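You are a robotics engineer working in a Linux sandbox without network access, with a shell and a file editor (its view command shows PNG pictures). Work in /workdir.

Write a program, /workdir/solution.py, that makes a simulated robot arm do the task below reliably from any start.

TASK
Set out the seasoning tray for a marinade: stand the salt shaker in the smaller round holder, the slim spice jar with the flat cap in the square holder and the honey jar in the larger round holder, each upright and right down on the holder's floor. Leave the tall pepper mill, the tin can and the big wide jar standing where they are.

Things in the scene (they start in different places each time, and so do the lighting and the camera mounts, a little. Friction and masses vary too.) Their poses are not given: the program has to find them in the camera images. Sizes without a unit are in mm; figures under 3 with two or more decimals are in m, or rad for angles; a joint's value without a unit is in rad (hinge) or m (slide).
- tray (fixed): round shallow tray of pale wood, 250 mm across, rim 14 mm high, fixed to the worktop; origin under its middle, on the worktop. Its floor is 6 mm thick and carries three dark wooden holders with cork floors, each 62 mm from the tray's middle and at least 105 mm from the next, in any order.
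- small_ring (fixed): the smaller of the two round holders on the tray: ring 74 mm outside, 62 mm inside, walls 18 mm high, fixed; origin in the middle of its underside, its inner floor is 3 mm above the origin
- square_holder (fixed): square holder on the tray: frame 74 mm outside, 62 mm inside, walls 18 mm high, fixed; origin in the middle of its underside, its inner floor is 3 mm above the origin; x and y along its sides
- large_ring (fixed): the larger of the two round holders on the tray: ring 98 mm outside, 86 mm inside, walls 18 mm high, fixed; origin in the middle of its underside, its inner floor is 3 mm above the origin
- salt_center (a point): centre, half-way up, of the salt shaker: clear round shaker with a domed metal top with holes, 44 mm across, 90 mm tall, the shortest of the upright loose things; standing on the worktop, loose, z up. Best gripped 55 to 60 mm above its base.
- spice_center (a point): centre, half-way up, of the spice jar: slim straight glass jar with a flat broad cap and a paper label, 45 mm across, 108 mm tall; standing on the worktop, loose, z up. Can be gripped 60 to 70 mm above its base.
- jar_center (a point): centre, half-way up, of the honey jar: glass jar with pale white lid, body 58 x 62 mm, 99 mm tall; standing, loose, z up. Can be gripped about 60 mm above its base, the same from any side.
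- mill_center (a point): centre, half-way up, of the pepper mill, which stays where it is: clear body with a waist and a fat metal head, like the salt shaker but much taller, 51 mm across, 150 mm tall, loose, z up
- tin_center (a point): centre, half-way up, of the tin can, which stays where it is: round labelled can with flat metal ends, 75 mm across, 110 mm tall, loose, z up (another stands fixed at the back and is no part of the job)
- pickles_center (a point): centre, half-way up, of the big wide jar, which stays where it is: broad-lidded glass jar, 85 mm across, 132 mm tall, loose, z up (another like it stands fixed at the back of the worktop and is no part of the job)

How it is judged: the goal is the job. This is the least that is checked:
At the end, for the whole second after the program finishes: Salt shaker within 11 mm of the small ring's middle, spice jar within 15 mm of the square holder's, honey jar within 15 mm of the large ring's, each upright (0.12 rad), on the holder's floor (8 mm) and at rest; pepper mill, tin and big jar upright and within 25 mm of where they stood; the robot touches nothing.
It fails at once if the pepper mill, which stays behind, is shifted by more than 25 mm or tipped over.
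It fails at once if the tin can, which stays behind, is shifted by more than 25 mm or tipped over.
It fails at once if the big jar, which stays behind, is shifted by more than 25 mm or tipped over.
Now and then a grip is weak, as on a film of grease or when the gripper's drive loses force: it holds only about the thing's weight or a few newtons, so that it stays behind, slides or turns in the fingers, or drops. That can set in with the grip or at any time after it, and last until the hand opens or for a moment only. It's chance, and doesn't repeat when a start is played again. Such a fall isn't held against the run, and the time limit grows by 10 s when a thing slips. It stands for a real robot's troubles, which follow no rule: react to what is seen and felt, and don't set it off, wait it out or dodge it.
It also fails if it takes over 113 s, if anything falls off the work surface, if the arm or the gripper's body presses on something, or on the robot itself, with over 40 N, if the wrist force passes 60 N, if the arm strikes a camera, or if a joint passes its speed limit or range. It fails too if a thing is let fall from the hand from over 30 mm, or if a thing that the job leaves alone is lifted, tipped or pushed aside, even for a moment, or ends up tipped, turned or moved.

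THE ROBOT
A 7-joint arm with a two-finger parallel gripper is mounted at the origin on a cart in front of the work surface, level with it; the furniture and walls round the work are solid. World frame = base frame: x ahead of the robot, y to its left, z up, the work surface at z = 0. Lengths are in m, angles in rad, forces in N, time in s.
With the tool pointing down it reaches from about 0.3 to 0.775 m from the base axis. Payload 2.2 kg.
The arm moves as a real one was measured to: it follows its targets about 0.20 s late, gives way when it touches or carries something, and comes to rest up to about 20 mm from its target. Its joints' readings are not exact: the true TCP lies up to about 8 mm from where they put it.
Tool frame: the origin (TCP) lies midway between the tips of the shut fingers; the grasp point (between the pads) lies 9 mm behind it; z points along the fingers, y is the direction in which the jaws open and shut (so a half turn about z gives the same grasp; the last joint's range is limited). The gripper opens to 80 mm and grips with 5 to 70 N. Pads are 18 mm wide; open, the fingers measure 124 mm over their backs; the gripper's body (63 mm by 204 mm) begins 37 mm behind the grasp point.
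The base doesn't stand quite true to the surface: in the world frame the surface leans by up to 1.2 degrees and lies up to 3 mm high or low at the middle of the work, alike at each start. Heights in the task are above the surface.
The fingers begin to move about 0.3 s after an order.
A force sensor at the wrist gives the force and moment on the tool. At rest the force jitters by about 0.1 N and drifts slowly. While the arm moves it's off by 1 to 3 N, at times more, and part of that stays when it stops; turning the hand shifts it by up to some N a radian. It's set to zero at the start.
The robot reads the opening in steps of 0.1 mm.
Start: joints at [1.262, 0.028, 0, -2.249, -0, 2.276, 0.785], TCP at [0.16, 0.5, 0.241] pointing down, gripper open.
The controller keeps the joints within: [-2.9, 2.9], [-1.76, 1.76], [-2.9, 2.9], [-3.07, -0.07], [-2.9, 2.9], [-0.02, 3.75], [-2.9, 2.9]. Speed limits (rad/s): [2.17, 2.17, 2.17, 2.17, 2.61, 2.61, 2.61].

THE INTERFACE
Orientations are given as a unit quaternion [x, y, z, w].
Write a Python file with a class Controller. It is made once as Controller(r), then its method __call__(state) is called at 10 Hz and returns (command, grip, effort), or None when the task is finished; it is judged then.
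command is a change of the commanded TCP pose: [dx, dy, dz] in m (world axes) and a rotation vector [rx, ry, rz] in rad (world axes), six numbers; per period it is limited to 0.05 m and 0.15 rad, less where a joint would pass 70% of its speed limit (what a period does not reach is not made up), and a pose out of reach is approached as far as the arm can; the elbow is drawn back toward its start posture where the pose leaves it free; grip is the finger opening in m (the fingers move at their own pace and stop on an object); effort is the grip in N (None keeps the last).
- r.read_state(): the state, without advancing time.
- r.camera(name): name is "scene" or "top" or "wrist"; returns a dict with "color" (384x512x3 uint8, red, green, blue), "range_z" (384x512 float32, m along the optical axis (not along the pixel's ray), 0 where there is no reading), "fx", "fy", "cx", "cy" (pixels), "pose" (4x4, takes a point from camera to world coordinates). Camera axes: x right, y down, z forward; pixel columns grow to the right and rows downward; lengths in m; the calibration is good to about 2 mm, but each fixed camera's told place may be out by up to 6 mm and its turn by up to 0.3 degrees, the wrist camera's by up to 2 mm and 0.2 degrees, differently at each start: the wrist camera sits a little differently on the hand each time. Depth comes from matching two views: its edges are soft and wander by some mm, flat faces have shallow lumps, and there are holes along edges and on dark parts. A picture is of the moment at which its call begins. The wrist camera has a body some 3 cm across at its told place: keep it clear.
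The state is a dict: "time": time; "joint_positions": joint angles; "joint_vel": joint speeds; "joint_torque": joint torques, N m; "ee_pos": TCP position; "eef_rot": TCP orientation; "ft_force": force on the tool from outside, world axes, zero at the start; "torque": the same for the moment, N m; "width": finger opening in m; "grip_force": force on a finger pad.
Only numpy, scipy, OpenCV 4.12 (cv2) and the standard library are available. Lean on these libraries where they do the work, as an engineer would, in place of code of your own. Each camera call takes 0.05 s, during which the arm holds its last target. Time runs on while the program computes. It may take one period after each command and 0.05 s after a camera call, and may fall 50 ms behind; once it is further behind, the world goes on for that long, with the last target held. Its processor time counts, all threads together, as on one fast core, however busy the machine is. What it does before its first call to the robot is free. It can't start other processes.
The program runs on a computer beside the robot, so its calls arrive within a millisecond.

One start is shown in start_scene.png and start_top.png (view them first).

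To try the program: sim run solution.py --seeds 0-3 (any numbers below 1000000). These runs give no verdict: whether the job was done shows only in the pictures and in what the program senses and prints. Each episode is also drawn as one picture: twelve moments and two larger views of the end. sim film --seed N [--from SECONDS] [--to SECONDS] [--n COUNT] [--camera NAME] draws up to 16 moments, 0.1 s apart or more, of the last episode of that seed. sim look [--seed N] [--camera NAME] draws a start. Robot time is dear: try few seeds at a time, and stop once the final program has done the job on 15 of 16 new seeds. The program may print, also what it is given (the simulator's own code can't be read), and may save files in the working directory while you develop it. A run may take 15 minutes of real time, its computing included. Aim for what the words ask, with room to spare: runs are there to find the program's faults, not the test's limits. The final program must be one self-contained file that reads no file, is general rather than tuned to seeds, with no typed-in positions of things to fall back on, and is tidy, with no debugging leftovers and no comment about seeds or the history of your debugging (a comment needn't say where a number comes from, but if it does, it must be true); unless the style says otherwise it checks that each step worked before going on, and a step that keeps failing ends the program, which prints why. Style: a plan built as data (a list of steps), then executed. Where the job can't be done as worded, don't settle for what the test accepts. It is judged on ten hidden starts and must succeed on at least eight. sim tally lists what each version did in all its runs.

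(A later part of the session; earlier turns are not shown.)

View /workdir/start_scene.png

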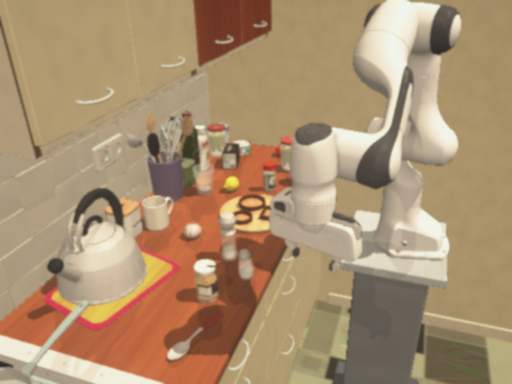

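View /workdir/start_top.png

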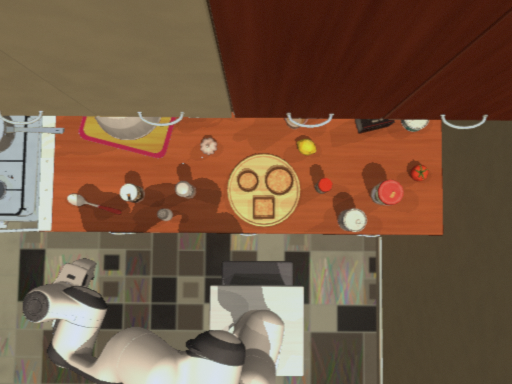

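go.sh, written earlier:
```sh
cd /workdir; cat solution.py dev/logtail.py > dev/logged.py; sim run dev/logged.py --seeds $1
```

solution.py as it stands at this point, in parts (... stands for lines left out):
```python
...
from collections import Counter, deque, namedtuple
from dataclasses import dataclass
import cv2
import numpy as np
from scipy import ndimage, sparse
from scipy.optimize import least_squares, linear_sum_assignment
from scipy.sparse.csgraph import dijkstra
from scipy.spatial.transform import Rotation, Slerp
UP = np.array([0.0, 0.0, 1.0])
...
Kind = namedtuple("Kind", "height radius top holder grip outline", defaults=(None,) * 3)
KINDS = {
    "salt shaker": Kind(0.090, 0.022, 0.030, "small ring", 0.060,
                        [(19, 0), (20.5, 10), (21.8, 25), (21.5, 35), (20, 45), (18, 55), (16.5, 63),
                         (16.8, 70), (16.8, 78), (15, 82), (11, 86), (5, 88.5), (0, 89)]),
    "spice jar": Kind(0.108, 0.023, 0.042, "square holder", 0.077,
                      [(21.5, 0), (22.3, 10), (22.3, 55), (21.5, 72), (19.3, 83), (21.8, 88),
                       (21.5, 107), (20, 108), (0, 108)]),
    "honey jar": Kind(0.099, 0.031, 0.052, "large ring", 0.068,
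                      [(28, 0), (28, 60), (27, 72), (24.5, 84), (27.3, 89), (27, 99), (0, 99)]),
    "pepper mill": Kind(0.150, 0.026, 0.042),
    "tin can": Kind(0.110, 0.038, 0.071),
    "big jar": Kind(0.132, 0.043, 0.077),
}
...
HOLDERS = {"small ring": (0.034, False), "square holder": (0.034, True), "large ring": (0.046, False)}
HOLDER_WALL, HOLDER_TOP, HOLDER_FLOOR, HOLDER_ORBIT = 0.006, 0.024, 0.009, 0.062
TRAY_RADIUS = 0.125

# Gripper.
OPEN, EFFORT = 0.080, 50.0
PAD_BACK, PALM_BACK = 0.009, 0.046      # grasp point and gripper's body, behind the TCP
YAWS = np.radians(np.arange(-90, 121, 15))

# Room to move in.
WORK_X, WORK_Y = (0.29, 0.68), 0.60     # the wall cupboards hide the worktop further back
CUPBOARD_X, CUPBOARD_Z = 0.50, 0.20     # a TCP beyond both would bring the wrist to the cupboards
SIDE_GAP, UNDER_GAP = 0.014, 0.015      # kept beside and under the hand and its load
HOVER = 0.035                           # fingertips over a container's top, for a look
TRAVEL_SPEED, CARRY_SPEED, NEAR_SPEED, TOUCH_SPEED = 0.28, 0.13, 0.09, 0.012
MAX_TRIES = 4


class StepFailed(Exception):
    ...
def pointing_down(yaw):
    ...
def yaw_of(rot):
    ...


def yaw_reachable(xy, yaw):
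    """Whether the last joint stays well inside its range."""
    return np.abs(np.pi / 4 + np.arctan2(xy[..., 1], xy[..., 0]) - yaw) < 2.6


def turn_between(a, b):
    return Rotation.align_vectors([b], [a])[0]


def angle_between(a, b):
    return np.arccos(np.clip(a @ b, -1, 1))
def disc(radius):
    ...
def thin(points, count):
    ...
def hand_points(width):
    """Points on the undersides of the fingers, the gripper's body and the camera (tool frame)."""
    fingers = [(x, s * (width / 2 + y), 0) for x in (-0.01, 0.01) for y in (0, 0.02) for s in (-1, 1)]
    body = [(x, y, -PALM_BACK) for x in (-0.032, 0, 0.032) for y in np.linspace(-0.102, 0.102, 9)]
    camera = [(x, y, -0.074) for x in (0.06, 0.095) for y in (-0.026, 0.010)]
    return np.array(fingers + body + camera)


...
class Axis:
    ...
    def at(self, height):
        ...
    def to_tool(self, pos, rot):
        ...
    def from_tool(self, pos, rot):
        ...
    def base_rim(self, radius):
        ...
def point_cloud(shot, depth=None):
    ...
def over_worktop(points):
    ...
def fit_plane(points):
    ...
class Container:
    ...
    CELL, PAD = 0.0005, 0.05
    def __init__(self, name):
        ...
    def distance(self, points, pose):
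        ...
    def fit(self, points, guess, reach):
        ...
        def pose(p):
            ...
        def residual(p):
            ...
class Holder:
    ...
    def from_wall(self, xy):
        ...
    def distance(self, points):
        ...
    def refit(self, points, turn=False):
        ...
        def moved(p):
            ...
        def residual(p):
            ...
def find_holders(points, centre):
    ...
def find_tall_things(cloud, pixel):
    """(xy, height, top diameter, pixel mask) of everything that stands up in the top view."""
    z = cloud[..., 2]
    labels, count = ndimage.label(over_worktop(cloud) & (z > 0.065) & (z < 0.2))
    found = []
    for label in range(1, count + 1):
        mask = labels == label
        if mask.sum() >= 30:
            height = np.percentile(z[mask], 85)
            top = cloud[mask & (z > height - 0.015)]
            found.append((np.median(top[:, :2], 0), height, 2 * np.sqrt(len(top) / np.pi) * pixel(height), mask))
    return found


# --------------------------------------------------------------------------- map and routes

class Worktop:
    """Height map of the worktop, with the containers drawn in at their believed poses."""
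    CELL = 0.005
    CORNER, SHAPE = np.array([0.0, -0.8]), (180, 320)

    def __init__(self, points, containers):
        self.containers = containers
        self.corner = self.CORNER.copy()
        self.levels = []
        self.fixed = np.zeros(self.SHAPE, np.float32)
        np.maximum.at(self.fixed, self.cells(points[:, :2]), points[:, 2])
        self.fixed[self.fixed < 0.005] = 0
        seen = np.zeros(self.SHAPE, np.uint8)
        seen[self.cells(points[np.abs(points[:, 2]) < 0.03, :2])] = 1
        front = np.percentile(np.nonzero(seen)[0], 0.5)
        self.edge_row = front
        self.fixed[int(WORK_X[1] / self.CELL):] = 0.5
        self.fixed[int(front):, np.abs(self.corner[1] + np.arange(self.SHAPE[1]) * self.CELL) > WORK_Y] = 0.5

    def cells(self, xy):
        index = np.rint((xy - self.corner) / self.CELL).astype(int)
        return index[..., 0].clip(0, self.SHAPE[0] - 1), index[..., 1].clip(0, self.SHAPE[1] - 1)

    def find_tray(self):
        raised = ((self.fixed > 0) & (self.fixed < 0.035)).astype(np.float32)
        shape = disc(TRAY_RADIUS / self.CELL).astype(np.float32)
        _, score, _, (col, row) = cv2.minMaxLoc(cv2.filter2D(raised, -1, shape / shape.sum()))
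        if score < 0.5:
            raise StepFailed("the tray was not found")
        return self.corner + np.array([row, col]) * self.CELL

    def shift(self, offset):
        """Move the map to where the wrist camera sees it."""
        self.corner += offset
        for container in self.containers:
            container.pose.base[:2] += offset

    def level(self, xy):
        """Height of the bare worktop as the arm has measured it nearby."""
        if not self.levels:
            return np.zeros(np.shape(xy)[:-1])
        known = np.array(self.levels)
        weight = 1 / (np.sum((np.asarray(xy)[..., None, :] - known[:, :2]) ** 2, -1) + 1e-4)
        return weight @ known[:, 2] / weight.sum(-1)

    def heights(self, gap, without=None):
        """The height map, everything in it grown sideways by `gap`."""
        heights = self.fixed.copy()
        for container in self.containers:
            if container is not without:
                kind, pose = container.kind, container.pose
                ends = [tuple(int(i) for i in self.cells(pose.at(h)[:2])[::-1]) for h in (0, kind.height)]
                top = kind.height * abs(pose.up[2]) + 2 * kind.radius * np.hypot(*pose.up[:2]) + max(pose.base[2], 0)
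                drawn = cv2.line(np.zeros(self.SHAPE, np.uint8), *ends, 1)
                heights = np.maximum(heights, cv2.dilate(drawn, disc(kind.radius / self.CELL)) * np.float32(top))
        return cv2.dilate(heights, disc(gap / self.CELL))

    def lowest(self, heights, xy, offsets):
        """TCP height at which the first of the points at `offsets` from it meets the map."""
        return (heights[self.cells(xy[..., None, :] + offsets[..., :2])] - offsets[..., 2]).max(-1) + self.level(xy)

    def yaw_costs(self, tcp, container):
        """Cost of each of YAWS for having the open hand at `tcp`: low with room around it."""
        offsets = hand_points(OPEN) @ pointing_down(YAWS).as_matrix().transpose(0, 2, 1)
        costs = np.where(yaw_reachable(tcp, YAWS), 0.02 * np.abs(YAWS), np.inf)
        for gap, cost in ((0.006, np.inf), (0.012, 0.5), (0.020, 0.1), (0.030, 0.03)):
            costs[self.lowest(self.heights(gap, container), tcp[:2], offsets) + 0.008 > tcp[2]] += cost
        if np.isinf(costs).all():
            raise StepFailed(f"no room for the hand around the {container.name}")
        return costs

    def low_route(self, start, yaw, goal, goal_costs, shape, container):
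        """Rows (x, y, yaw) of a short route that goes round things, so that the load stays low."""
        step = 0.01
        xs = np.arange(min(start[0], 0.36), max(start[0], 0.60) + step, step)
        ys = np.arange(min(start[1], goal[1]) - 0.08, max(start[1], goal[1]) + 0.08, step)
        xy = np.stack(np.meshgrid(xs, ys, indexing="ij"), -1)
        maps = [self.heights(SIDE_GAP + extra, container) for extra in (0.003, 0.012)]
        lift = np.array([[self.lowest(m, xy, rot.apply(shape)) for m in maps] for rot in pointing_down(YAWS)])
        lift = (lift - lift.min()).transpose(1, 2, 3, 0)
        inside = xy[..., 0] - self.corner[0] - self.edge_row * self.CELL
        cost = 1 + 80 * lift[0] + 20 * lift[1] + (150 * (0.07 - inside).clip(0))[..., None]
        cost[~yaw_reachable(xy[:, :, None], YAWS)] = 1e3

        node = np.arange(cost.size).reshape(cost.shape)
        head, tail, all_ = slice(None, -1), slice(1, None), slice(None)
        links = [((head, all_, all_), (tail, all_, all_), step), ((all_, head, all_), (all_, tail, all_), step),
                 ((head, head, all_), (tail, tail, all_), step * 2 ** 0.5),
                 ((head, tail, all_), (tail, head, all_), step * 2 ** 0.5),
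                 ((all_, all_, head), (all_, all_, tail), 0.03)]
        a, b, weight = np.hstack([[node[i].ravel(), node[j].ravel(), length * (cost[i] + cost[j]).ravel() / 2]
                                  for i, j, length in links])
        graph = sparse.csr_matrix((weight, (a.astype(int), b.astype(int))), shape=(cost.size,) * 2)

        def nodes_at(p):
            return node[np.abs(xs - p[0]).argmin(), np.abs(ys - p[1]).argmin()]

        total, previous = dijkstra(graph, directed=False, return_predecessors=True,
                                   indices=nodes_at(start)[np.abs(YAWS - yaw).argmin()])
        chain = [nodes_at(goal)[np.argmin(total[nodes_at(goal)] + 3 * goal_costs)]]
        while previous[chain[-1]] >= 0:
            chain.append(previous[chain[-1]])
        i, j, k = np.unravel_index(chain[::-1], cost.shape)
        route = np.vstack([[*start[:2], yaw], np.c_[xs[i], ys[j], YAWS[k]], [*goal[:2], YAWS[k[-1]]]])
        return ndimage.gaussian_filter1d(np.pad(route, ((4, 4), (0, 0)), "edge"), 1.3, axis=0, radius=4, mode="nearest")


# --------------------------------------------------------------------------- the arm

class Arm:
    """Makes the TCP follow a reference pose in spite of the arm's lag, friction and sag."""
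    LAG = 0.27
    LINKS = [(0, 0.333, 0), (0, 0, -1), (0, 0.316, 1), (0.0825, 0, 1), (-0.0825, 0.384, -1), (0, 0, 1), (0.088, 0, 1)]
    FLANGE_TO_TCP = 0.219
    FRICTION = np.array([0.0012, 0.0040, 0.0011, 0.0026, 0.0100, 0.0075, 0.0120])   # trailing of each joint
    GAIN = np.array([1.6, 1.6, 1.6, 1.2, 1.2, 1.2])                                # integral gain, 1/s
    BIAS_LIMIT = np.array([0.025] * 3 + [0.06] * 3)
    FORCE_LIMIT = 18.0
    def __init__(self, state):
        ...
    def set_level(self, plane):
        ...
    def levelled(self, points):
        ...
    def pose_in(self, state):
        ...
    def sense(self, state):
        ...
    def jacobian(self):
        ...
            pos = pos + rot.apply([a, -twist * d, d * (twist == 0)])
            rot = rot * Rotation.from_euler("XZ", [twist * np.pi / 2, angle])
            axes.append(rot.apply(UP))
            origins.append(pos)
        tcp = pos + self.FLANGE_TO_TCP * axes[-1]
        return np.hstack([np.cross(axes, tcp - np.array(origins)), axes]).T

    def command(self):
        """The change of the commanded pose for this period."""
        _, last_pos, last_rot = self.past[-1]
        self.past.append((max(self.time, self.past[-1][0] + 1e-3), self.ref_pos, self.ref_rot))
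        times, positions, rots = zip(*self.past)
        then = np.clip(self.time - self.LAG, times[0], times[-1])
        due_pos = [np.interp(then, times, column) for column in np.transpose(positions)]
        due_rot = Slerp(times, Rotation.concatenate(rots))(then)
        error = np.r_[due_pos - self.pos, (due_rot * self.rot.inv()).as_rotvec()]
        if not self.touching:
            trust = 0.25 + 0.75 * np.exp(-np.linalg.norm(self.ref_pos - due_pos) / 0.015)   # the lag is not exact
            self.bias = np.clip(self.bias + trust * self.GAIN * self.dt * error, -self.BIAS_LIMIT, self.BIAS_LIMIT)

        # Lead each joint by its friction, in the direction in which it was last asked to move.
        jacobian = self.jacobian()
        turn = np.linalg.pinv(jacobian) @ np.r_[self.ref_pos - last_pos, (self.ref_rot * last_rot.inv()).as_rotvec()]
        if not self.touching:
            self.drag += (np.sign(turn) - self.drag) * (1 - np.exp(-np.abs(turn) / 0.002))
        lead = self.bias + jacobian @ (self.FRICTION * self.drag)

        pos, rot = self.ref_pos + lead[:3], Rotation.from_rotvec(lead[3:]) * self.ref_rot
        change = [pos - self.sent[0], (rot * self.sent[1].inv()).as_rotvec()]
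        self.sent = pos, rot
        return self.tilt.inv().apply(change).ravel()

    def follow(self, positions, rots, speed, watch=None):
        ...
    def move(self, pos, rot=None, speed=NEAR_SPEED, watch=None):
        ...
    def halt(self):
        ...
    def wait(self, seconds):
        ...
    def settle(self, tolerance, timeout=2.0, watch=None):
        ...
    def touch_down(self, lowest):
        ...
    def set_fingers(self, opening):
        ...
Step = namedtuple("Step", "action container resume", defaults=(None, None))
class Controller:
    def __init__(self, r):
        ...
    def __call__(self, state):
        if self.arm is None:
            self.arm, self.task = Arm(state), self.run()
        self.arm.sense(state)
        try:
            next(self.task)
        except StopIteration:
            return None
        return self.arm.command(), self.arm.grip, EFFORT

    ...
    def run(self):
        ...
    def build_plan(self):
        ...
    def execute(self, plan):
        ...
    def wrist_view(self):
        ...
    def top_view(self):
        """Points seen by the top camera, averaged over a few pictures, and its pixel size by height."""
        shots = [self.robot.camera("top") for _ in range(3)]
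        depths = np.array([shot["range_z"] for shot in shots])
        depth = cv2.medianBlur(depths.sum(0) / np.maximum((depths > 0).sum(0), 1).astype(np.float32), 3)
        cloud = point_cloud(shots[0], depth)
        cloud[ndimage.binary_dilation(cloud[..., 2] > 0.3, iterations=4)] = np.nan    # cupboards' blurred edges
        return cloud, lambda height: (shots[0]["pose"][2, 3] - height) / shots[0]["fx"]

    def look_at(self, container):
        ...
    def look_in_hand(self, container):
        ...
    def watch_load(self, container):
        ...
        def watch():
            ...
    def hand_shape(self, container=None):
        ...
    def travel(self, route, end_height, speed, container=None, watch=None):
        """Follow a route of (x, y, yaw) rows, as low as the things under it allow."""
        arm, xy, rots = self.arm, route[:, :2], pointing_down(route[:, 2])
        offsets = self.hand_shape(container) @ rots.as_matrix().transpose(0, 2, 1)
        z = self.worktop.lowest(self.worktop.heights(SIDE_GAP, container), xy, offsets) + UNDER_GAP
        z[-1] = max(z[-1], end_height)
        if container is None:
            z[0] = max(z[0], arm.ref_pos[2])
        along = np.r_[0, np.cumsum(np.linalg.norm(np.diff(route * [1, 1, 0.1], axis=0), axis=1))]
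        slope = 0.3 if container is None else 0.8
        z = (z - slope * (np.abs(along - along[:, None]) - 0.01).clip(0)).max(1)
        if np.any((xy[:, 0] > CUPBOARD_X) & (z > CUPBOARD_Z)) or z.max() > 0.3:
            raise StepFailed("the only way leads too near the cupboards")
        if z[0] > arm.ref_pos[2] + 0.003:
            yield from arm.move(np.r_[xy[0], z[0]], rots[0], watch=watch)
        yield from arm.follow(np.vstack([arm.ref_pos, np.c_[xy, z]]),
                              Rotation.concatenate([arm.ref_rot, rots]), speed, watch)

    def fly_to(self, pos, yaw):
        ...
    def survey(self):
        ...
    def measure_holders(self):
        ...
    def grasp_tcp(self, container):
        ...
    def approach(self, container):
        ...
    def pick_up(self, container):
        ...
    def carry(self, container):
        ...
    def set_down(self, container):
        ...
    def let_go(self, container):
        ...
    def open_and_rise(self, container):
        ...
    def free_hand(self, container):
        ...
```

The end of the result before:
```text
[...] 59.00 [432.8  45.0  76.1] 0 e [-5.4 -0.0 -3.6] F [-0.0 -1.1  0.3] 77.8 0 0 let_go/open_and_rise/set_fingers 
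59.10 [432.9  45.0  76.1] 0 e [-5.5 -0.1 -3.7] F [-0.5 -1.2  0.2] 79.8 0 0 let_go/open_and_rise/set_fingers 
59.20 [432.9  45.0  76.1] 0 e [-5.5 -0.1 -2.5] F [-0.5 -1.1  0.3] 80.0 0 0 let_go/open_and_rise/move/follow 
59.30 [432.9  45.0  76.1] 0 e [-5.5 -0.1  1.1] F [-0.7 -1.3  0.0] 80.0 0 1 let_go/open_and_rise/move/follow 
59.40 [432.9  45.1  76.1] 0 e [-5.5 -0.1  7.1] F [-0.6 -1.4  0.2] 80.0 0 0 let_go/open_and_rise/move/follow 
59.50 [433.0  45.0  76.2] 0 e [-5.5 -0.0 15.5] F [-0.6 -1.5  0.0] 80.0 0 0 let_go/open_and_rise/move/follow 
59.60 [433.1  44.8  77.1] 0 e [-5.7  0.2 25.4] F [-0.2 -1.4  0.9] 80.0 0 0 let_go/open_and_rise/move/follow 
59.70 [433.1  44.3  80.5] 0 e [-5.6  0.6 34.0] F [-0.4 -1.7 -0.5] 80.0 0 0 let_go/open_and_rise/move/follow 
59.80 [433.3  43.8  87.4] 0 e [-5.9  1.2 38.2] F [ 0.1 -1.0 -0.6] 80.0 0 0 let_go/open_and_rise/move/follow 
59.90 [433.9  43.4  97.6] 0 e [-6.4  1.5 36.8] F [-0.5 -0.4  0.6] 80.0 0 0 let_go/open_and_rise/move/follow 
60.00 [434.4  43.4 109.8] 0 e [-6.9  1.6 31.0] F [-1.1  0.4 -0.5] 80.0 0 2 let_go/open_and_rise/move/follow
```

```bash
cd /workdir; cat > dev/track.py <<'E'
import pickle,glob,numpy as np,sys
from scipy import ndimage as n
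from scipy.spatial import cKDTree
for f in (sorted(glob.glob('/workdir/dev/run*.pkl')) if len(sys.argv)<2 else ['/workdir/dev/run%s.pkl'%t for t in sys.argv[1:]]):
    log,pics,fits=pickle.load(open(f,'rb')); out=[]
    ref=np.array([l['ref'] for l in log]);pos=np.array([l['pos'] for l in log]);q=np.array([l['joint_positions'] for l in log])
    for key in('carry','approach','pick_up'):
        o=[]
        for s, in n.find_objects(n.label([l['step'].startswith(key) for l in log])[0]):
            d=[]
            for i in range(s.start,s.stop):
                r=ref[max(i-8,0):i+1];t=np.linspace(0,len(r)-1,200);r=np.array([np.interp(t,np.arange(len(r)),c) for c in r.T]).T
                e=pos[i]-r[np.linalg.norm(r-pos[i],axis=1).argmin()];d.append([np.hypot(*e[:2]),-e[2]])
            o.append('%.0f/%.0f'%tuple(np.max(d,0)*1e3))
        out.append(key+' '+' '.join(o))
    print(f[-8:-4],' | '.join(out),'q3',abs(q[:,2]).max().round(2),'q7',q[:,6].min().round(2),q[:,6].max().round(2))
E
python3 dev/track.py
```

```text
0334 carry 11/3 11/2 10/8 | approach 3/2 9/2 8/1 | pick_up 4/2 4/1 4/1 q3 0.41 q7 0.28 2.07
3074 carry 11/4 13/4 17/7 | approach 6/4 8/3 10/2 | pick_up 4/3 3/3 3/2 q3 0.4 q7 0.04 1.62
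4826 carry 8/0 6/3 12/3 | approach 4/4 11/1 7/2 | pick_up 4/1 2/1 3/1 q3 0.42 q7 0.07 1.21
6127 carry 8/-0 14/3 14/4 | approach 3/3 9/0 13/2 | pick_up 3/1 4/0 3/2 q3 0.41 q7 -0.19 1.47
6229 carry 11/6 10/3 17/5 | approach 8/4 8/4 11/4 | pick_up 3/1 2/1 4/1 q3 0.43 q7 -1.25 1.51
7062 carry 8/0 12/4 14/3 | approach 3/2 9/1 9/2 | pick_up 2/2 3/1 4/1 q3 0.43 q7 0.76 2.19
8180 carry 10/2 | approach 3/2 10/4 1/-0 1/1 0/0 | pick_up 3/2 3/1 6/1 5/1 6/1 q3 0.43 q7 0.27 1.49
8692 carry 8/3 14/3 8/4 | approach 4/2 8/2 5/4 | pick_up 3/2 3/2 5/1 q3 0.41 q7 -0.86 1.84
9341 carry 12/3 16/3 14/8 | approach 7/2 11/5 10/3 | pick_up 4/2 2/1 4/2 q3 0.44 q7 -0.29 1.6
```

```bash
cd /workdir; cat > dev/ident.py <<'E'
import sys,pickle,glob,numpy as np
sys.path.insert(0,'/workdir')
from solution import *
np.set_printoptions(precision=4,suppress=True,linewidth=200)
A=[];B=[];M=[];D=[]
for f in sorted(glob.glob('/workdir/dev/run*.pkl')):
    if '3074' in f: continue
    log,pics,fits=pickle.load(open(f,'rb'));log=log[1:]
    ee=np.array([l['ee_pos'] for l in log]);pos=np.array([l['pos'] for l in log])
    tilt=Rotation.align_vectors(pos-pos.mean(0),ee-ee.mean(0))[0]
    rot=tilt*Rotation.from_quat([l['eef_rot'] for l in log]);rr=Rotation.from_rotvec([l['er'] for l in log])*rot;ref=np.array([l['ref'] for l in log])
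    t=np.array([l['time'] for l in log]);t[:-1]=t[1:]-.1;ts=np.array([l['time'] for l in log])
    a=Arm(log[0]);drag=np.zeros(7);sp=[];sr=[];J=[];DR=[]
    for i,l in enumerate(log):
        a.state=l;j=a.jacobian();k=max(i-1,0);turn=np.linalg.pinv(j)@np.r_[ref[i]-ref[k],(rr[i]*rr[k].inv()).as_rotvec()]
        if not('touch_down' in l['step'] and 'wait' not in l['step'] or 'set_fingers' in l['step']): drag+=(np.sign(turn)-drag)*(1-np.exp(-abs(turn)/.002))
        lead=l['bias']+j@(Arm.FRICTION*drag);sp.append(ref[i]+lead[:3]);sr.append(Rotation.from_rotvec(lead[3:])*rr[i]);J.append(j)
    sp=np.array(sp);sr=Rotation.concatenate(sr);J=np.array(J);q=np.array([l['joint_positions'] for l in log]);qd=np.array([l['joint_vel'] for l in log])
    s=np.zeros_like(q)
    for i in range(1,len(q)): d=q[i]-q[i-1];s[i]=np.sign(d)+(s[i-1]-np.sign(d))*np.exp(-abs(d)/.0005)
    qdd=np.gradient(qd,ts,axis=0)
    tt=(ts-.27).clip(t[0],t[-1]);E=np.c_[np.array([np.interp(tt,t,c) for c in sp.T]).T-pos,(Slerp(t,sr)(tt)*rot.inv()).as_rotvec()]
    m=np.array([('carry' in l['step'] or 'approach' in l['step'] or 'measure' in l['step']) for l in log])
    held=np.array([l['grip_force']>5 for l in log])*np.array([3.9 if l['width']>.05 else 1.3 for l in log])
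    tau=J[:,2,:]*held[:,None]
    X=np.concatenate([J*s[:,None],J*qd[:,None],J*qdd[:,None],J*tau[:,None],J],2)
    A.append(X[m]);B.append(E[m]);D.append((t,ts,sp,pos,q,qd,m,J,ref,rr))
W=np.array([1,1,1,.25,.25,.25])
def fit(A,B,cols):
    X=(A*W[:,None])[...,cols].reshape(-1,len(cols));y=(B*W).ravel();sc=np.sqrt((X**2).mean(0))+1e-4
    p=np.linalg.solve(X.T@X+np.diag(sc**2*len(y)*2e-3),X.T@y);return p,(B-A[...,cols]@p).std(0)
AA=np.concatenate(A);BB=np.concatenate(B);print(BB.std(0))
for cols in (list(range(7)),list(range(14)),list(range(21)),list(range(28)),list(range(35))):
    p,r=fit(AA,BB,cols);print(p.reshape(-1,7),r)
for a,b in zip(A,B): p,r=fit(a,b,list(range(14)));print(p,r[:3])
t,ts,sp,pos,q,qd,m,J,ref,rr=D[0]
for i in range(5,330,8): print(ts[i].round(1),q[i],qd[i].round(2),(np.linalg.pinv(J[i])@J[i]@qd[i]).round(2))
E
python3 dev/ident.py
```

```text
[0.0056 0.0043 0.0058 0.0121 0.0124 0.0187]
[[0.0035 0.0116 0.0021 0.0097 0.0119 0.0061 0.0202]] [0.0053 0.0031 0.0043 0.0093 0.0116 0.0118]
[[0.0024 0.0089 0.0006 0.0049 0.0094 0.0034 0.0124]
 [0.0083 0.1057 0.0155 0.1024 0.0616 0.1729 0.0355]] [0.0036 0.0024 0.0037 0.0083 0.0093 0.0076]
[[ 0.0023  0.0091  0.001   0.0048  0.0092  0.0039  0.012 ]
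 [ 0.0113  0.1056  0.0052  0.1042  0.0686  0.1782  0.0366]
 [ 0.0035  0.0011  0.0023 -0.0027 -0.0052 -0.0007 -0.0038]] [0.0036 0.0022 0.0036 0.0083 0.0093 0.0073]
[[ 0.0023  0.0053  0.001   0.0041  0.0088  0.0058  0.0119]
 [ 0.0121  0.1073  0.0047  0.1038  0.0666  0.1661  0.0368]
 [ 0.0033 -0.0006  0.0024 -0.0029 -0.0052 -0.0007 -0.0038]
 [ 0.      0.0112  0.0153 -0.0009  0.1415 -0.0184 -0.    ]] [0.0034 0.0022 0.0031 0.0073 0.0083 0.0073]
[[ 0.0024  0.0049  0.0012  0.0038  0.0087  0.0076  0.0118]
 [ 0.0098  0.1185  0.0056  0.1049  0.0707  0.1515  0.0365]
 [ 0.0032 -0.0011  0.002  -0.0032 -0.0055 -0.001  -0.0039]
 [ 0.      0.0097  0.0075 -0.0064 -0.4566  0.0028 -0.    ]
 [ 0.003  -0.0028 -0.0055  0.0048  0.0054 -0.0051 -0.0082]] [0.0034 0.0021 0.0028 0.0069 0.0077 0.0072]
[ 0.0024  0.0088  0.0002  0.0042  0.0119 -0.0009  0.0127  0.0078  0.1023  0.0191  0.1057  0.0667  0.1941  0.0443] [0.0038 0.0024 0.0038]
[0.0027 0.0105 0.0003 0.0043 0.0085 0.0021 0.0123 0.0056 0.098  0.0169 0.103  0.0494 0.1698 0.0285] [0.0035 0.0024 0.0033]
[ 0.0008  0.0118 -0.0004  0.0069  0.011   0.0083  0.0138  0.0172  0.1105  0.0161  0.1034  0.0442  0.1519  0.0241] [0.0036 0.0024 0.0032]
[0.0022 0.0079 0.0011 0.0061 0.0111 0.0041 0.0128 0.0095 0.1091 0.0059 0.0986 0.0351 0.1692 0.0391] [0.0034 0.0023 0.0034]
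[0.0039 0.0105 0.0017 0.006  0.0114 0.0088 0.014  0.0006 0.0985 0.0155 0.0986 0.0441 0.1376 0.0297] [0.0035 0.0022 0.0031]
[ 0.0017  0.007  -0.0011  0.0026  0.0097 -0.0002  0.0139  0.0125  0.0853  0.0166  0.0946  0.0177  0.1601  0.0167] [0.0033 0.0019 0.0029]
[0.0013 0.0085 0.0004 0.0033 0.0092 0.0023 0.0097 0.0122 0.1054 0.0149 0.1069 0.0575 0.2    0.0451] [0.0039 0.002  0.0032]
[0.0031 0.0079 0.0012 0.0075 0.0065 0.0051 0.0131 0.006  0.112  0.0127 0.0979 0.1017 0.1735 0.0347] [0.0038 0.0026 0.0047]
0.8 [ 1.233   0.0193 -0.0306 -2.2963 -0.      2.2868  0.8103] [-0.2  -0.12 -0.18 -0.33 -0.    0.16  0.09] [-0.19 -0.12 -0.19 -0.33 -0.    0.16  0.09]
1.6 [ 0.9745 -0.0828 -0.2096 -2.6121 -0.0457  2.5046  0.8622] [-0.39  0.   -0.23 -0.24 -0.05  0.27  0.  ] [-0.32 -0.   -0.31 -0.24 -0.06  0.27  0.01]
2.4 [ 0.6552  0.0372 -0.3721 -2.611  -0.0168  2.6447  0.8252] [-0.4   0.05 -0.15  0.3   0.   -0.18  0.  ] [-0.27  0.06 -0.28  0.3   0.01 -0.18 -0.01]
3.2 [ 0.4378  0.0974 -0.3811 -2.4171  0.0255  2.5063  0.8252] [-0.11  0.06  0.15  0.05  0.02 -0.02 -0.  ] [ 0.01  0.07  0.02  0.05  0.04 -0.02 -0.02]
4.0 [ 0.328   0.1109 -0.3006 -2.3984  0.0268  2.496   0.8026] [-0.3   0.05 -0.    0.    0.   -0.   -0.28] [-0.17  0.05 -0.13  0.    0.03 -0.   -0.29]
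4.8 [-0.0478  0.2551 -0.3114 -2.33    0.1083  2.567   0.3584] [-0.42  0.11 -0.    0.24  0.   -0.06 -0.41] [-0.3   0.12 -0.11  0.24  0.06 -0.07 -0.44]
5.6 [-0.1766  0.278  -0.2587 -2.265   0.1083  2.5312  0.2769] [-0.09  0.    0.09  0.01 -0.    0.    0.  ] [-0.02  0.01  0.01  0.01  0.04 -0.   -0.03]
6.4 [-0.2455  0.2958 -0.1968 -2.256   0.0879  2.5389  0.2769] [-0.07  0.06  0.07  0.01 -0.03  0.05 -0.  ] [-0.01  0.06  0.    0.01  0.    0.05 -0.02]
7.2 [-0.2908  0.3108 -0.1552 -2.2537  0.0636  2.5597  0.2785] [-0.05  0.04  0.05 -0.   -0.02  0.05  0.02] [-0.    0.05  0.    0.    0.01  0.05  0.  ]
8.0 [-0.3291  0.4039 -0.1148 -2.2536  0.0582  2.6539  0.2909] [-0.04  0.1   0.04  0.   -0.01  0.1   0.02] [-0.01  0.1   0.01  0.    0.02  0.1  -0.  ]
8.8 [-0.3516  0.425  -0.0928 -2.2464  0.0435  2.6707  0.3065] [-0.02 -0.    0.02 -0.   -0.02  0.    0.02] [ 0.  0.  0. -0.  0.  0.  0.]
9.9 [-0.3631  0.4249 -0.0813 -2.2456  0.0215  2.671   0.327 ] [-0.   -0.    0.   -0.   -0.02 -0.    0.03] [ 0.01 -0.   -0.01 -0.   -0.01 -0.    0.02]
11.1 [-0.3767  0.3897 -0.0696 -2.2456  0.0153  2.6361  0.3334] [-0.01 -0.    0.01 -0.   -0.   -0.    0.  ] [-0. -0.  0. -0.  0. -0. -0.]
12.3 [-0.2631  0.3788 -0.024  -2.2541 -0.0083  2.6332  0.6594] [ 0.15  0.02 -0.03  0.05 -0.   -0.02  0.76] [ 0.22  0.02 -0.1   0.05  0.05 -0.02  0.72]
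13.5 [-0.0184  0.3548 -0.0519 -2.2547 -0.0085  2.6099  1.2697] [ 0.17 -0.05  0.07 -0.06 -0.03 -0.01  0.25] [ 0.18 -0.05  0.05 -0.06 -0.02 -0.01  0.24]
14.7 [ 0.145   0.3429  0.0054 -2.2684 -0.0396  2.5991  1.5058] [ 0. -0.  0.  0. -0. -0.  0.] [ 0. -0.  0.  0. -0. -0. -0.]
15.9 [ 0.1355  0.3409  0.0027 -2.2737 -0.0396  2.5991  1.4953] [-0.01 -0.01 -0.   -0.01 -0.    0.   -0.03] [-0.01 -0.01  0.   -0.01 -0.    0.   -0.03]
17.2 [ 0.1343  0.3396  0.0028 -2.2817 -0.0396  2.6121  1.4808] [-0.   -0.    0.   -0.   -0.    0.01 -0.  ] [-0.   -0.    0.   -0.   -0.    0.01 -0.  ]
18.4 [ 0.1343  0.3419  0.0027 -2.2821 -0.0396  2.6169  1.4797] [-0.    0.01 -0.   -0.   -0.    0.01 -0.  ] [-0.    0.01 -0.   -0.   -0.    0.01 -0.  ]
19.3 [ 0.1362  0.3621  0.0028 -2.2821 -0.0396  2.6388  1.4797] [ 0.    0.07 -0.    0.    0.    0.07  0.  ] [-0.    0.07  0.    0.    0.    0.07  0.  ]
20.1 [ 0.1362  0.3838  0.0028 -2.2811 -0.0396  2.6593  1.4796] [ 0.   -0.    0.    0.01  0.    0.    0.  ] [ 0.   -0.    0.    0.01  0.    0.    0.  ]
20.9 [ 0.1362  0.3953  0.0028 -2.2773 -0.0396  2.6672  1.4796] [-0.    0.01  0.    0.01  0.    0.01 -0.  ] [-0.    0.01  0.    0.01  0.    0.01 -0.  ]
21.7 [ 0.1362  0.3964  0.0028 -2.2693 -0.0396  2.6712  1.4796] [ 0.   -0.    0.    0.01 -0.   -0.    0.  ] [ 0.   -0.   -0.    0.01 -0.   -0.    0.  ]
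22.5 [ 0.1362  0.3692  0.0028 -2.2688 -0.0319  2.6431  1.4726] [ 0.   -0.2   0.   -0.    0.03 -0.22 -0.03] [-0.01 -0.2   0.01 -0.    0.02 -0.22 -0.02]
23.3 [ 0.1362  0.2285  0.0047 -2.2685 -0.0241  2.5     1.4661] [ 0.    0.    0.   -0.    0.   -0.02  0.  ] [ 0.    0.    0.   -0.    0.   -0.02 -0.  ]
24.2 [ 0.2646  0.1729  0.0998 -2.3438 -0.0243  2.4991  1.4661] [ 0.33 -0.13  0.24 -0.17 -0.01  0.03  0.03] [ 0.29 -0.13  0.28 -0.17 -0.02  0.03  0.04]
25.0 [ 0.4777  0.1728  0.1993 -2.3865 -0.0632  2.5386  1.5073] [ 0.04  0.03 -0.    0.   -0.01  0.02 -0.  ] [ 0.02  0.03  0.02  0.   -0.01  0.02  0.  ]
25.8 [ 0.5198  0.1893  0.1538 -2.3779 -0.0651  2.5527  1.5073] [ 0.06  0.04 -0.06  0.03  0.    0.04 -0.  ] [ 0.01  0.04 -0.    0.03 -0.02  0.04  0.01]
26.6 [ 0.5717  0.2404  0.1133 -2.3541 -0.0657  2.5793  1.519 ] [ 0.04  0.02 -0.04  0.01 -0.   -0.    0.  ] [ 0.01  0.02 -0.01  0.01 -0.02 -0.    0.02]
27.4 [ 0.6028  0.2729  0.0803 -2.3525 -0.0657  2.6107  1.5216] [ 0.04  0.14 -0.04 -0.   -0.    0.13  0.  ] [ 0.    0.14 -0.01 -0.   -0.02  0.13  0.02]
28.2 [ 0.6292  0.3647  0.0525 -2.348  -0.0657  2.696   1.523 ] [ 0.02  0.03 -0.02  0.02 -0.    0.01  0.  ] [ 0.01  0.03 -0.01  0.02 -0.01  0.01  0.01]
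29.0 [ 0.6442  0.3666  0.0387 -2.345  -0.0657  2.6967  1.523 ] [ 0.02 -0.   -0.02  0.   -0.02 -0.02 -0.  ] [ 0.01 -0.   -0.01  0.   -0.02 -0.02 -0.  ]
30.1 [ 0.6501  0.3592  0.0336 -2.3444 -0.0599  2.6931  1.5231] [ 0.   -0.06  0.    0.    0.02 -0.05 -0.  ] [-0.   -0.06  0.    0.    0.01 -0.05  0.  ]
31.3 [ 0.6521  0.32    0.0302 -2.3555 -0.0422  2.6602  1.5069] [-0.   -0.07 -0.05 -0.11  0.03  0.   -0.08] [-0.04 -0.07 -0.01 -0.11  0.    0.   -0.06]
32.5 [ 0.4772  0.1171 -0.0659 -2.5967 -0.0154  2.7044  1.2149] [-0.18 -0.07 -0.11 -0.04  0.02  0.   -0.31] [-0.17 -0.07 -0.12 -0.04  0.02  0.   -0.31]
33.7 [ 0.2578  0.0677 -0.1808 -2.6561 -0.0021  2.7048  0.8664] [-0.11 -0.   -0.01  0.02  0.01 -0.   -0.13] [-0.07 -0.   -0.05  0.02  0.01 -0.   -0.14]
34.9 [ 0.2288  0.0977 -0.1484 -2.6279  0.0004  2.7132  0.8498] [-0.03  0.02  0.03  0.01  0.    0.01 -0.  ] [ 0.    0.02  0.    0.01  0.01  0.01 -0.  ]
36.2 [ 0.1991  0.1148 -0.1165 -2.6214  0.0004  2.7341  0.8684] [-0.02  0.    0.02 -0.   -0.    0.    0.01] [-0.    0.    0.   -0.    0.01  0.    0.  ]
37.4 [ 0.177   0.1148 -0.095  -2.6214  0.0004  2.734   0.8722] [-0.01  0.    0.01 -0.   -0.   -0.    0.  ] [-0.  0.  0. -0.  0. -0. -0.]
38.4 [ 0.1609  0.1158 -0.0803 -2.623  -0.0103  2.7341  0.878 ] [-0.02  0.02  0.02 -0.01 -0.01 -0.    0.  ] [ 0.    0.02  0.   -0.01 -0.   -0.    0.  ]
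39.2 [ 0.1471  0.1576 -0.067  -2.6236 -0.0152  2.7669  0.881 ] [-0.01  0.01  0.01  0.   -0.01  0.02  0.  ] [ 0.    0.01 -0.    0.   -0.    0.02  0.  ]
```

```bash
cd /workdir; python3 - <<'E'
s=open('/workdir/solution.py').read()
def rep(a,b):
    global s
    assert s.count(a)==1,(s.count(a),a)
    s=s.replace(a,b)
def between(a,b,new):
    global s
    i=s.index(a); j=s.index(b,i) if b else len(s)
    s=s[:i]+new+s[j:]
# arm
rep("    LAG = 0.27\n","    LAG = 0.28\n")
between("    FRICTION = ","    GAIN","""    FRICTION = np.array([0.0020, 0.0050, 0.0008, 0.0038, 0.0090, 0.0055, 0.0120])   # rad each joint trails by
    EXTRA_LAG = np.array([0.0, 0.095, 0.0, 0.090, 0.055, 0.150, 0.025])             # s, beyond LAG
""")
rep('''    def command(self):
        """The change of the commanded pose for this period."""
        _, last_pos, last_rot = self.past[-1]
        self.past.append((max(self.time, self.past[-1][0] + 1e-3), self.ref_pos, self.ref_rot))
''','''    def command(self, now):
        """The change of the commanded pose for this period."""
        last_time, last_pos, last_rot = self.past[-1]
        period = max(now - last_time, 0.09)
        self.past.append((last_time + period, self.ref_pos, self.ref_rot))
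''')
between("        # Lead each joint","        pos, rot = self.ref_pos + lead","""        # Lead each joint by its own lag, and by its friction in the direction it was last asked to move.
        jacobian, turn = self.jacobian(), np.zeros(7)
        if not self.touching:
            turn = np.linalg.pinv(jacobian) @ np.r_[self.ref_pos - last_pos, (self.ref_rot * last_rot.inv()).as_rotvec()]
        self.drag += (np.sign(turn) - self.drag) * (1 - np.exp(-np.abs(turn) / 0.002))
        lead = self.bias + jacobian @ (self.FRICTION * self.drag + self.EXTRA_LAG * turn / period)

""")
rep("self.arm.command()",'self.arm.command(self.robot.read_state()["time"])')
# map
rep("WORK_X, WORK_Y = (0.29, 0.68), 0.60     # the wall cupboards hide the worktop further back","WORK_X, WORK_Y = (0.29, 0.72), 0.60     # the part of the worktop that is mapped")
rep("CUPBOARD_X, CUPBOARD_Z = 0.50, 0.20     # a TCP beyond both would bring the wrist to the cupboards\n","")
rep("SIDE_GAP, UNDER_GAP = 0.014, 0.015 ","SIDE_GAP, UNDER_GAP = 0.015, 0.015 ")
rep("def turn_between",'''def ceiling(x):
    """Highest TCP position at which the wrist stays clear of the wall cupboards and their handles."""
    return np.interp(x, [0.50, 0.54, 0.555], [0.30, 0.235, 0.19])


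def turn_between''')
rep("for x in (0.06, 0.095)","for x in (0.06, 0.092)")
between("        seen = np.zeros","    def cells","""        seen = np.zeros(self.SHAPE, bool)
        seen[self.cells(points[points[:, 2] > -0.03, :2])] = True
        rows = np.nonzero(seen)[0]
        self.front_row = int(np.percentile(rows, 0.5))
        # What lies behind the last thing seen is hidden by the cupboards and counts as solid.
        behind = ~np.logical_or.accumulate(ndimage.binary_closing(seen, disc(1))[::-1])[::-1]
        behind[:self.front_row] = False
        self.fixed[behind] = 0.5

""")
rep("iterations=4)]","iterations=3)]")
rep("self.edge_row * self","self.front_row * self")
rep("""        lift = (lift - lift.min()).transpose(1, 2, 3, 0)
""","""        too_high = lift[:, 0].transpose(1, 2, 0) + UNDER_GAP > ceiling(xy[..., :1] + step)
        lift = (lift - lift.min()).transpose(1, 2, 3, 0)
""")
rep("cost[~yaw_reachable(xy[:, :, None], YAWS)] = 1e3","cost[too_high | ~yaw_reachable(xy[:, :, None], YAWS)] = 1e3")
rep("np.any((xy[:, 0] > CUPBOARD_X) & (z > CUPBOARD_Z)) or z.max() > 0.3","np.any(z > ceiling(xy[:, 0]))")
open('/workdir/solution.py','w').write(s)
E
python3 dev/off.py 8180 | tail -24; sh dev/go.sh 6
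```

View /workdir/dev/a.png

```bash
cd /workdir; python3 dev/track.py 8180
```

```text
pepper mill [ 0.397 -0.314  0.   ]
tin can [0.388 0.318 0.   ]
big jar [ 0.496 -0.23   0.   ]
{'small ring': Holder(half=0.034, square=False, origin=array([ 0.51053785, -0.07245188,  0.00259091]), angle=np.float64(0.0)), 'square holder': Holder(half=0.034, square=True, origin=array([0.51949089, 0.03497999, 0.00187169]), angle=np.float64(1.4847474119574133)), 'large ring': Holder(half=0.046, square=False, origin=array([ 0.42224654, -0.01096714,  0.00113553]), angle=np.float64(0.0))}
[[ 0.466 -0.427 -0.26   0.061]
 [ 0.466 -0.427 -0.261  0.061]
 [ 0.481 -0.427 -0.262  0.061]
 [ 0.51  -0.422 -0.262  0.061]
 [ 0.54  -0.397 -0.262  0.061]
 [ 0.565 -0.367 -0.262  0.061]
 [ 0.577 -0.337 -0.262  0.061]
 [ 0.583 -0.307 -0.262  0.061]
 [ 0.593 -0.277 -0.262  0.061]
 [ 0.593 -0.247 -0.262  0.061]
 [ 0.587 -0.217 -0.262  0.105]
 [ 0.577 -0.187 -0.262  0.113]
 [ 0.569 -0.157 -0.262  0.134]
 [ 0.55  -0.127 -0.262  0.088]
 [ 0.52  -0.097 -0.262  0.088]
 [ 0.49  -0.07  -0.261  0.088]
 [ 0.463 -0.05  -0.171  0.079]
 [ 0.44  -0.027 -0.006  0.079]
 [ 0.423 -0.011  0.     0.08 ]
 [ 0.422 -0.011  0.     0.08 ]]
seed 6: ran (67.85 s)
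  peaks (forces smoothed over 0.04 s; joint_speed as a share of its limit): {'wrist_N': 4.72, 'joint_speed': 0.34}
  printed:
    20.6 s: spice jar in the square holder, 0.3 mm off centre, -0.2 mm high, leaning 0.01 rad
    42.8 s: honey jar in the large ring, 3.6 mm off centre, +0.1 mm high, leaning 0.01 rad
    66.5 s: salt shaker in the small ring, 1.9 mm off centre, +0.9 mm high, leaning 0.05 rad
    Done: all three stand in their holders (66.5 s).
    tag 8180
seed 6 drawn, picture: /workdir/pics/film_19_6.png
1 run
```

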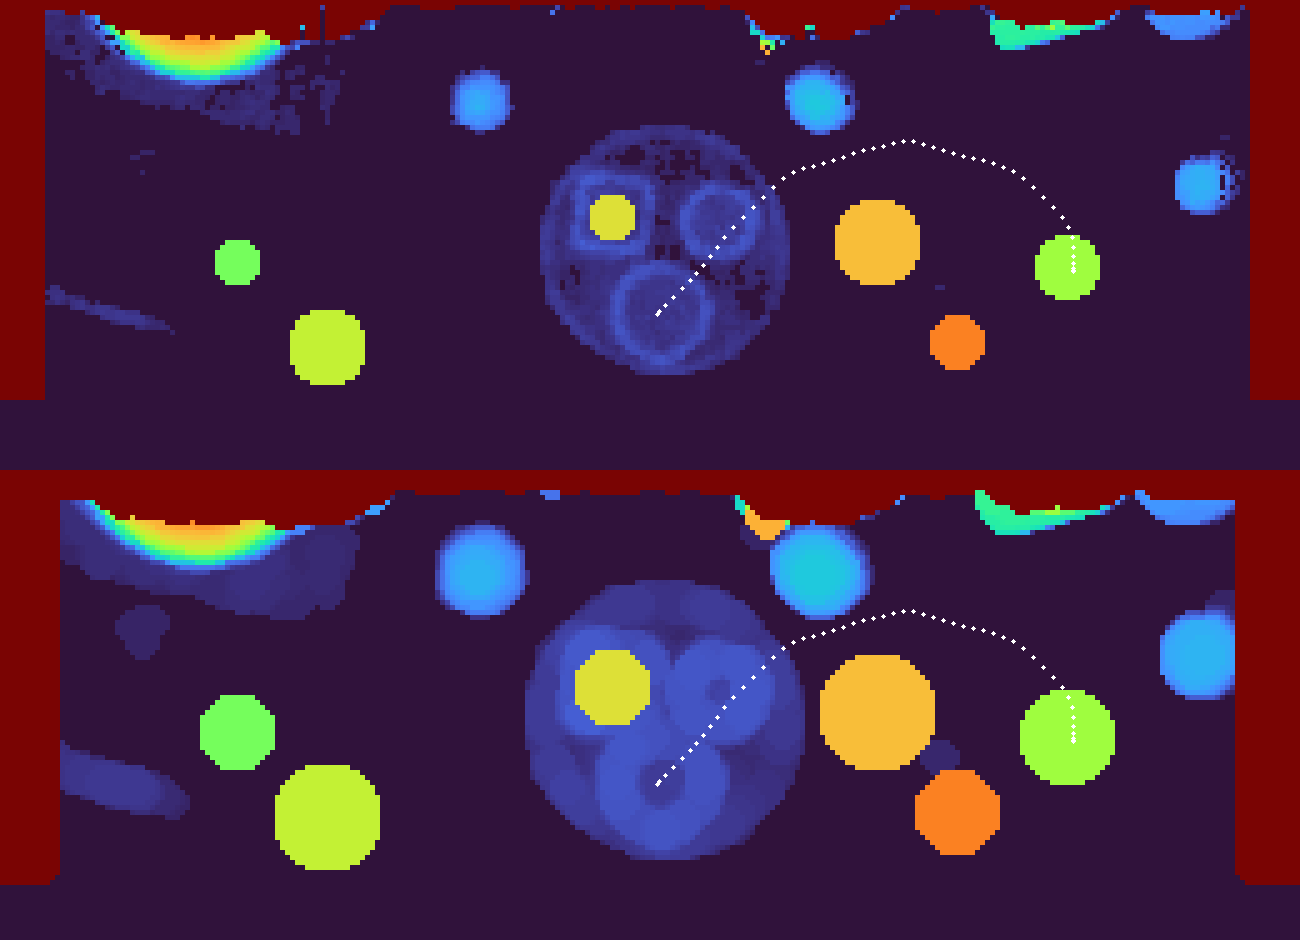

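```text
8180 carry 5/0 7/5 5/3 | approach 4/4 5/5 6/4 | pick_up 3/2 3/2 4/1 q3 0.43 q7 -0.02 1.82
```

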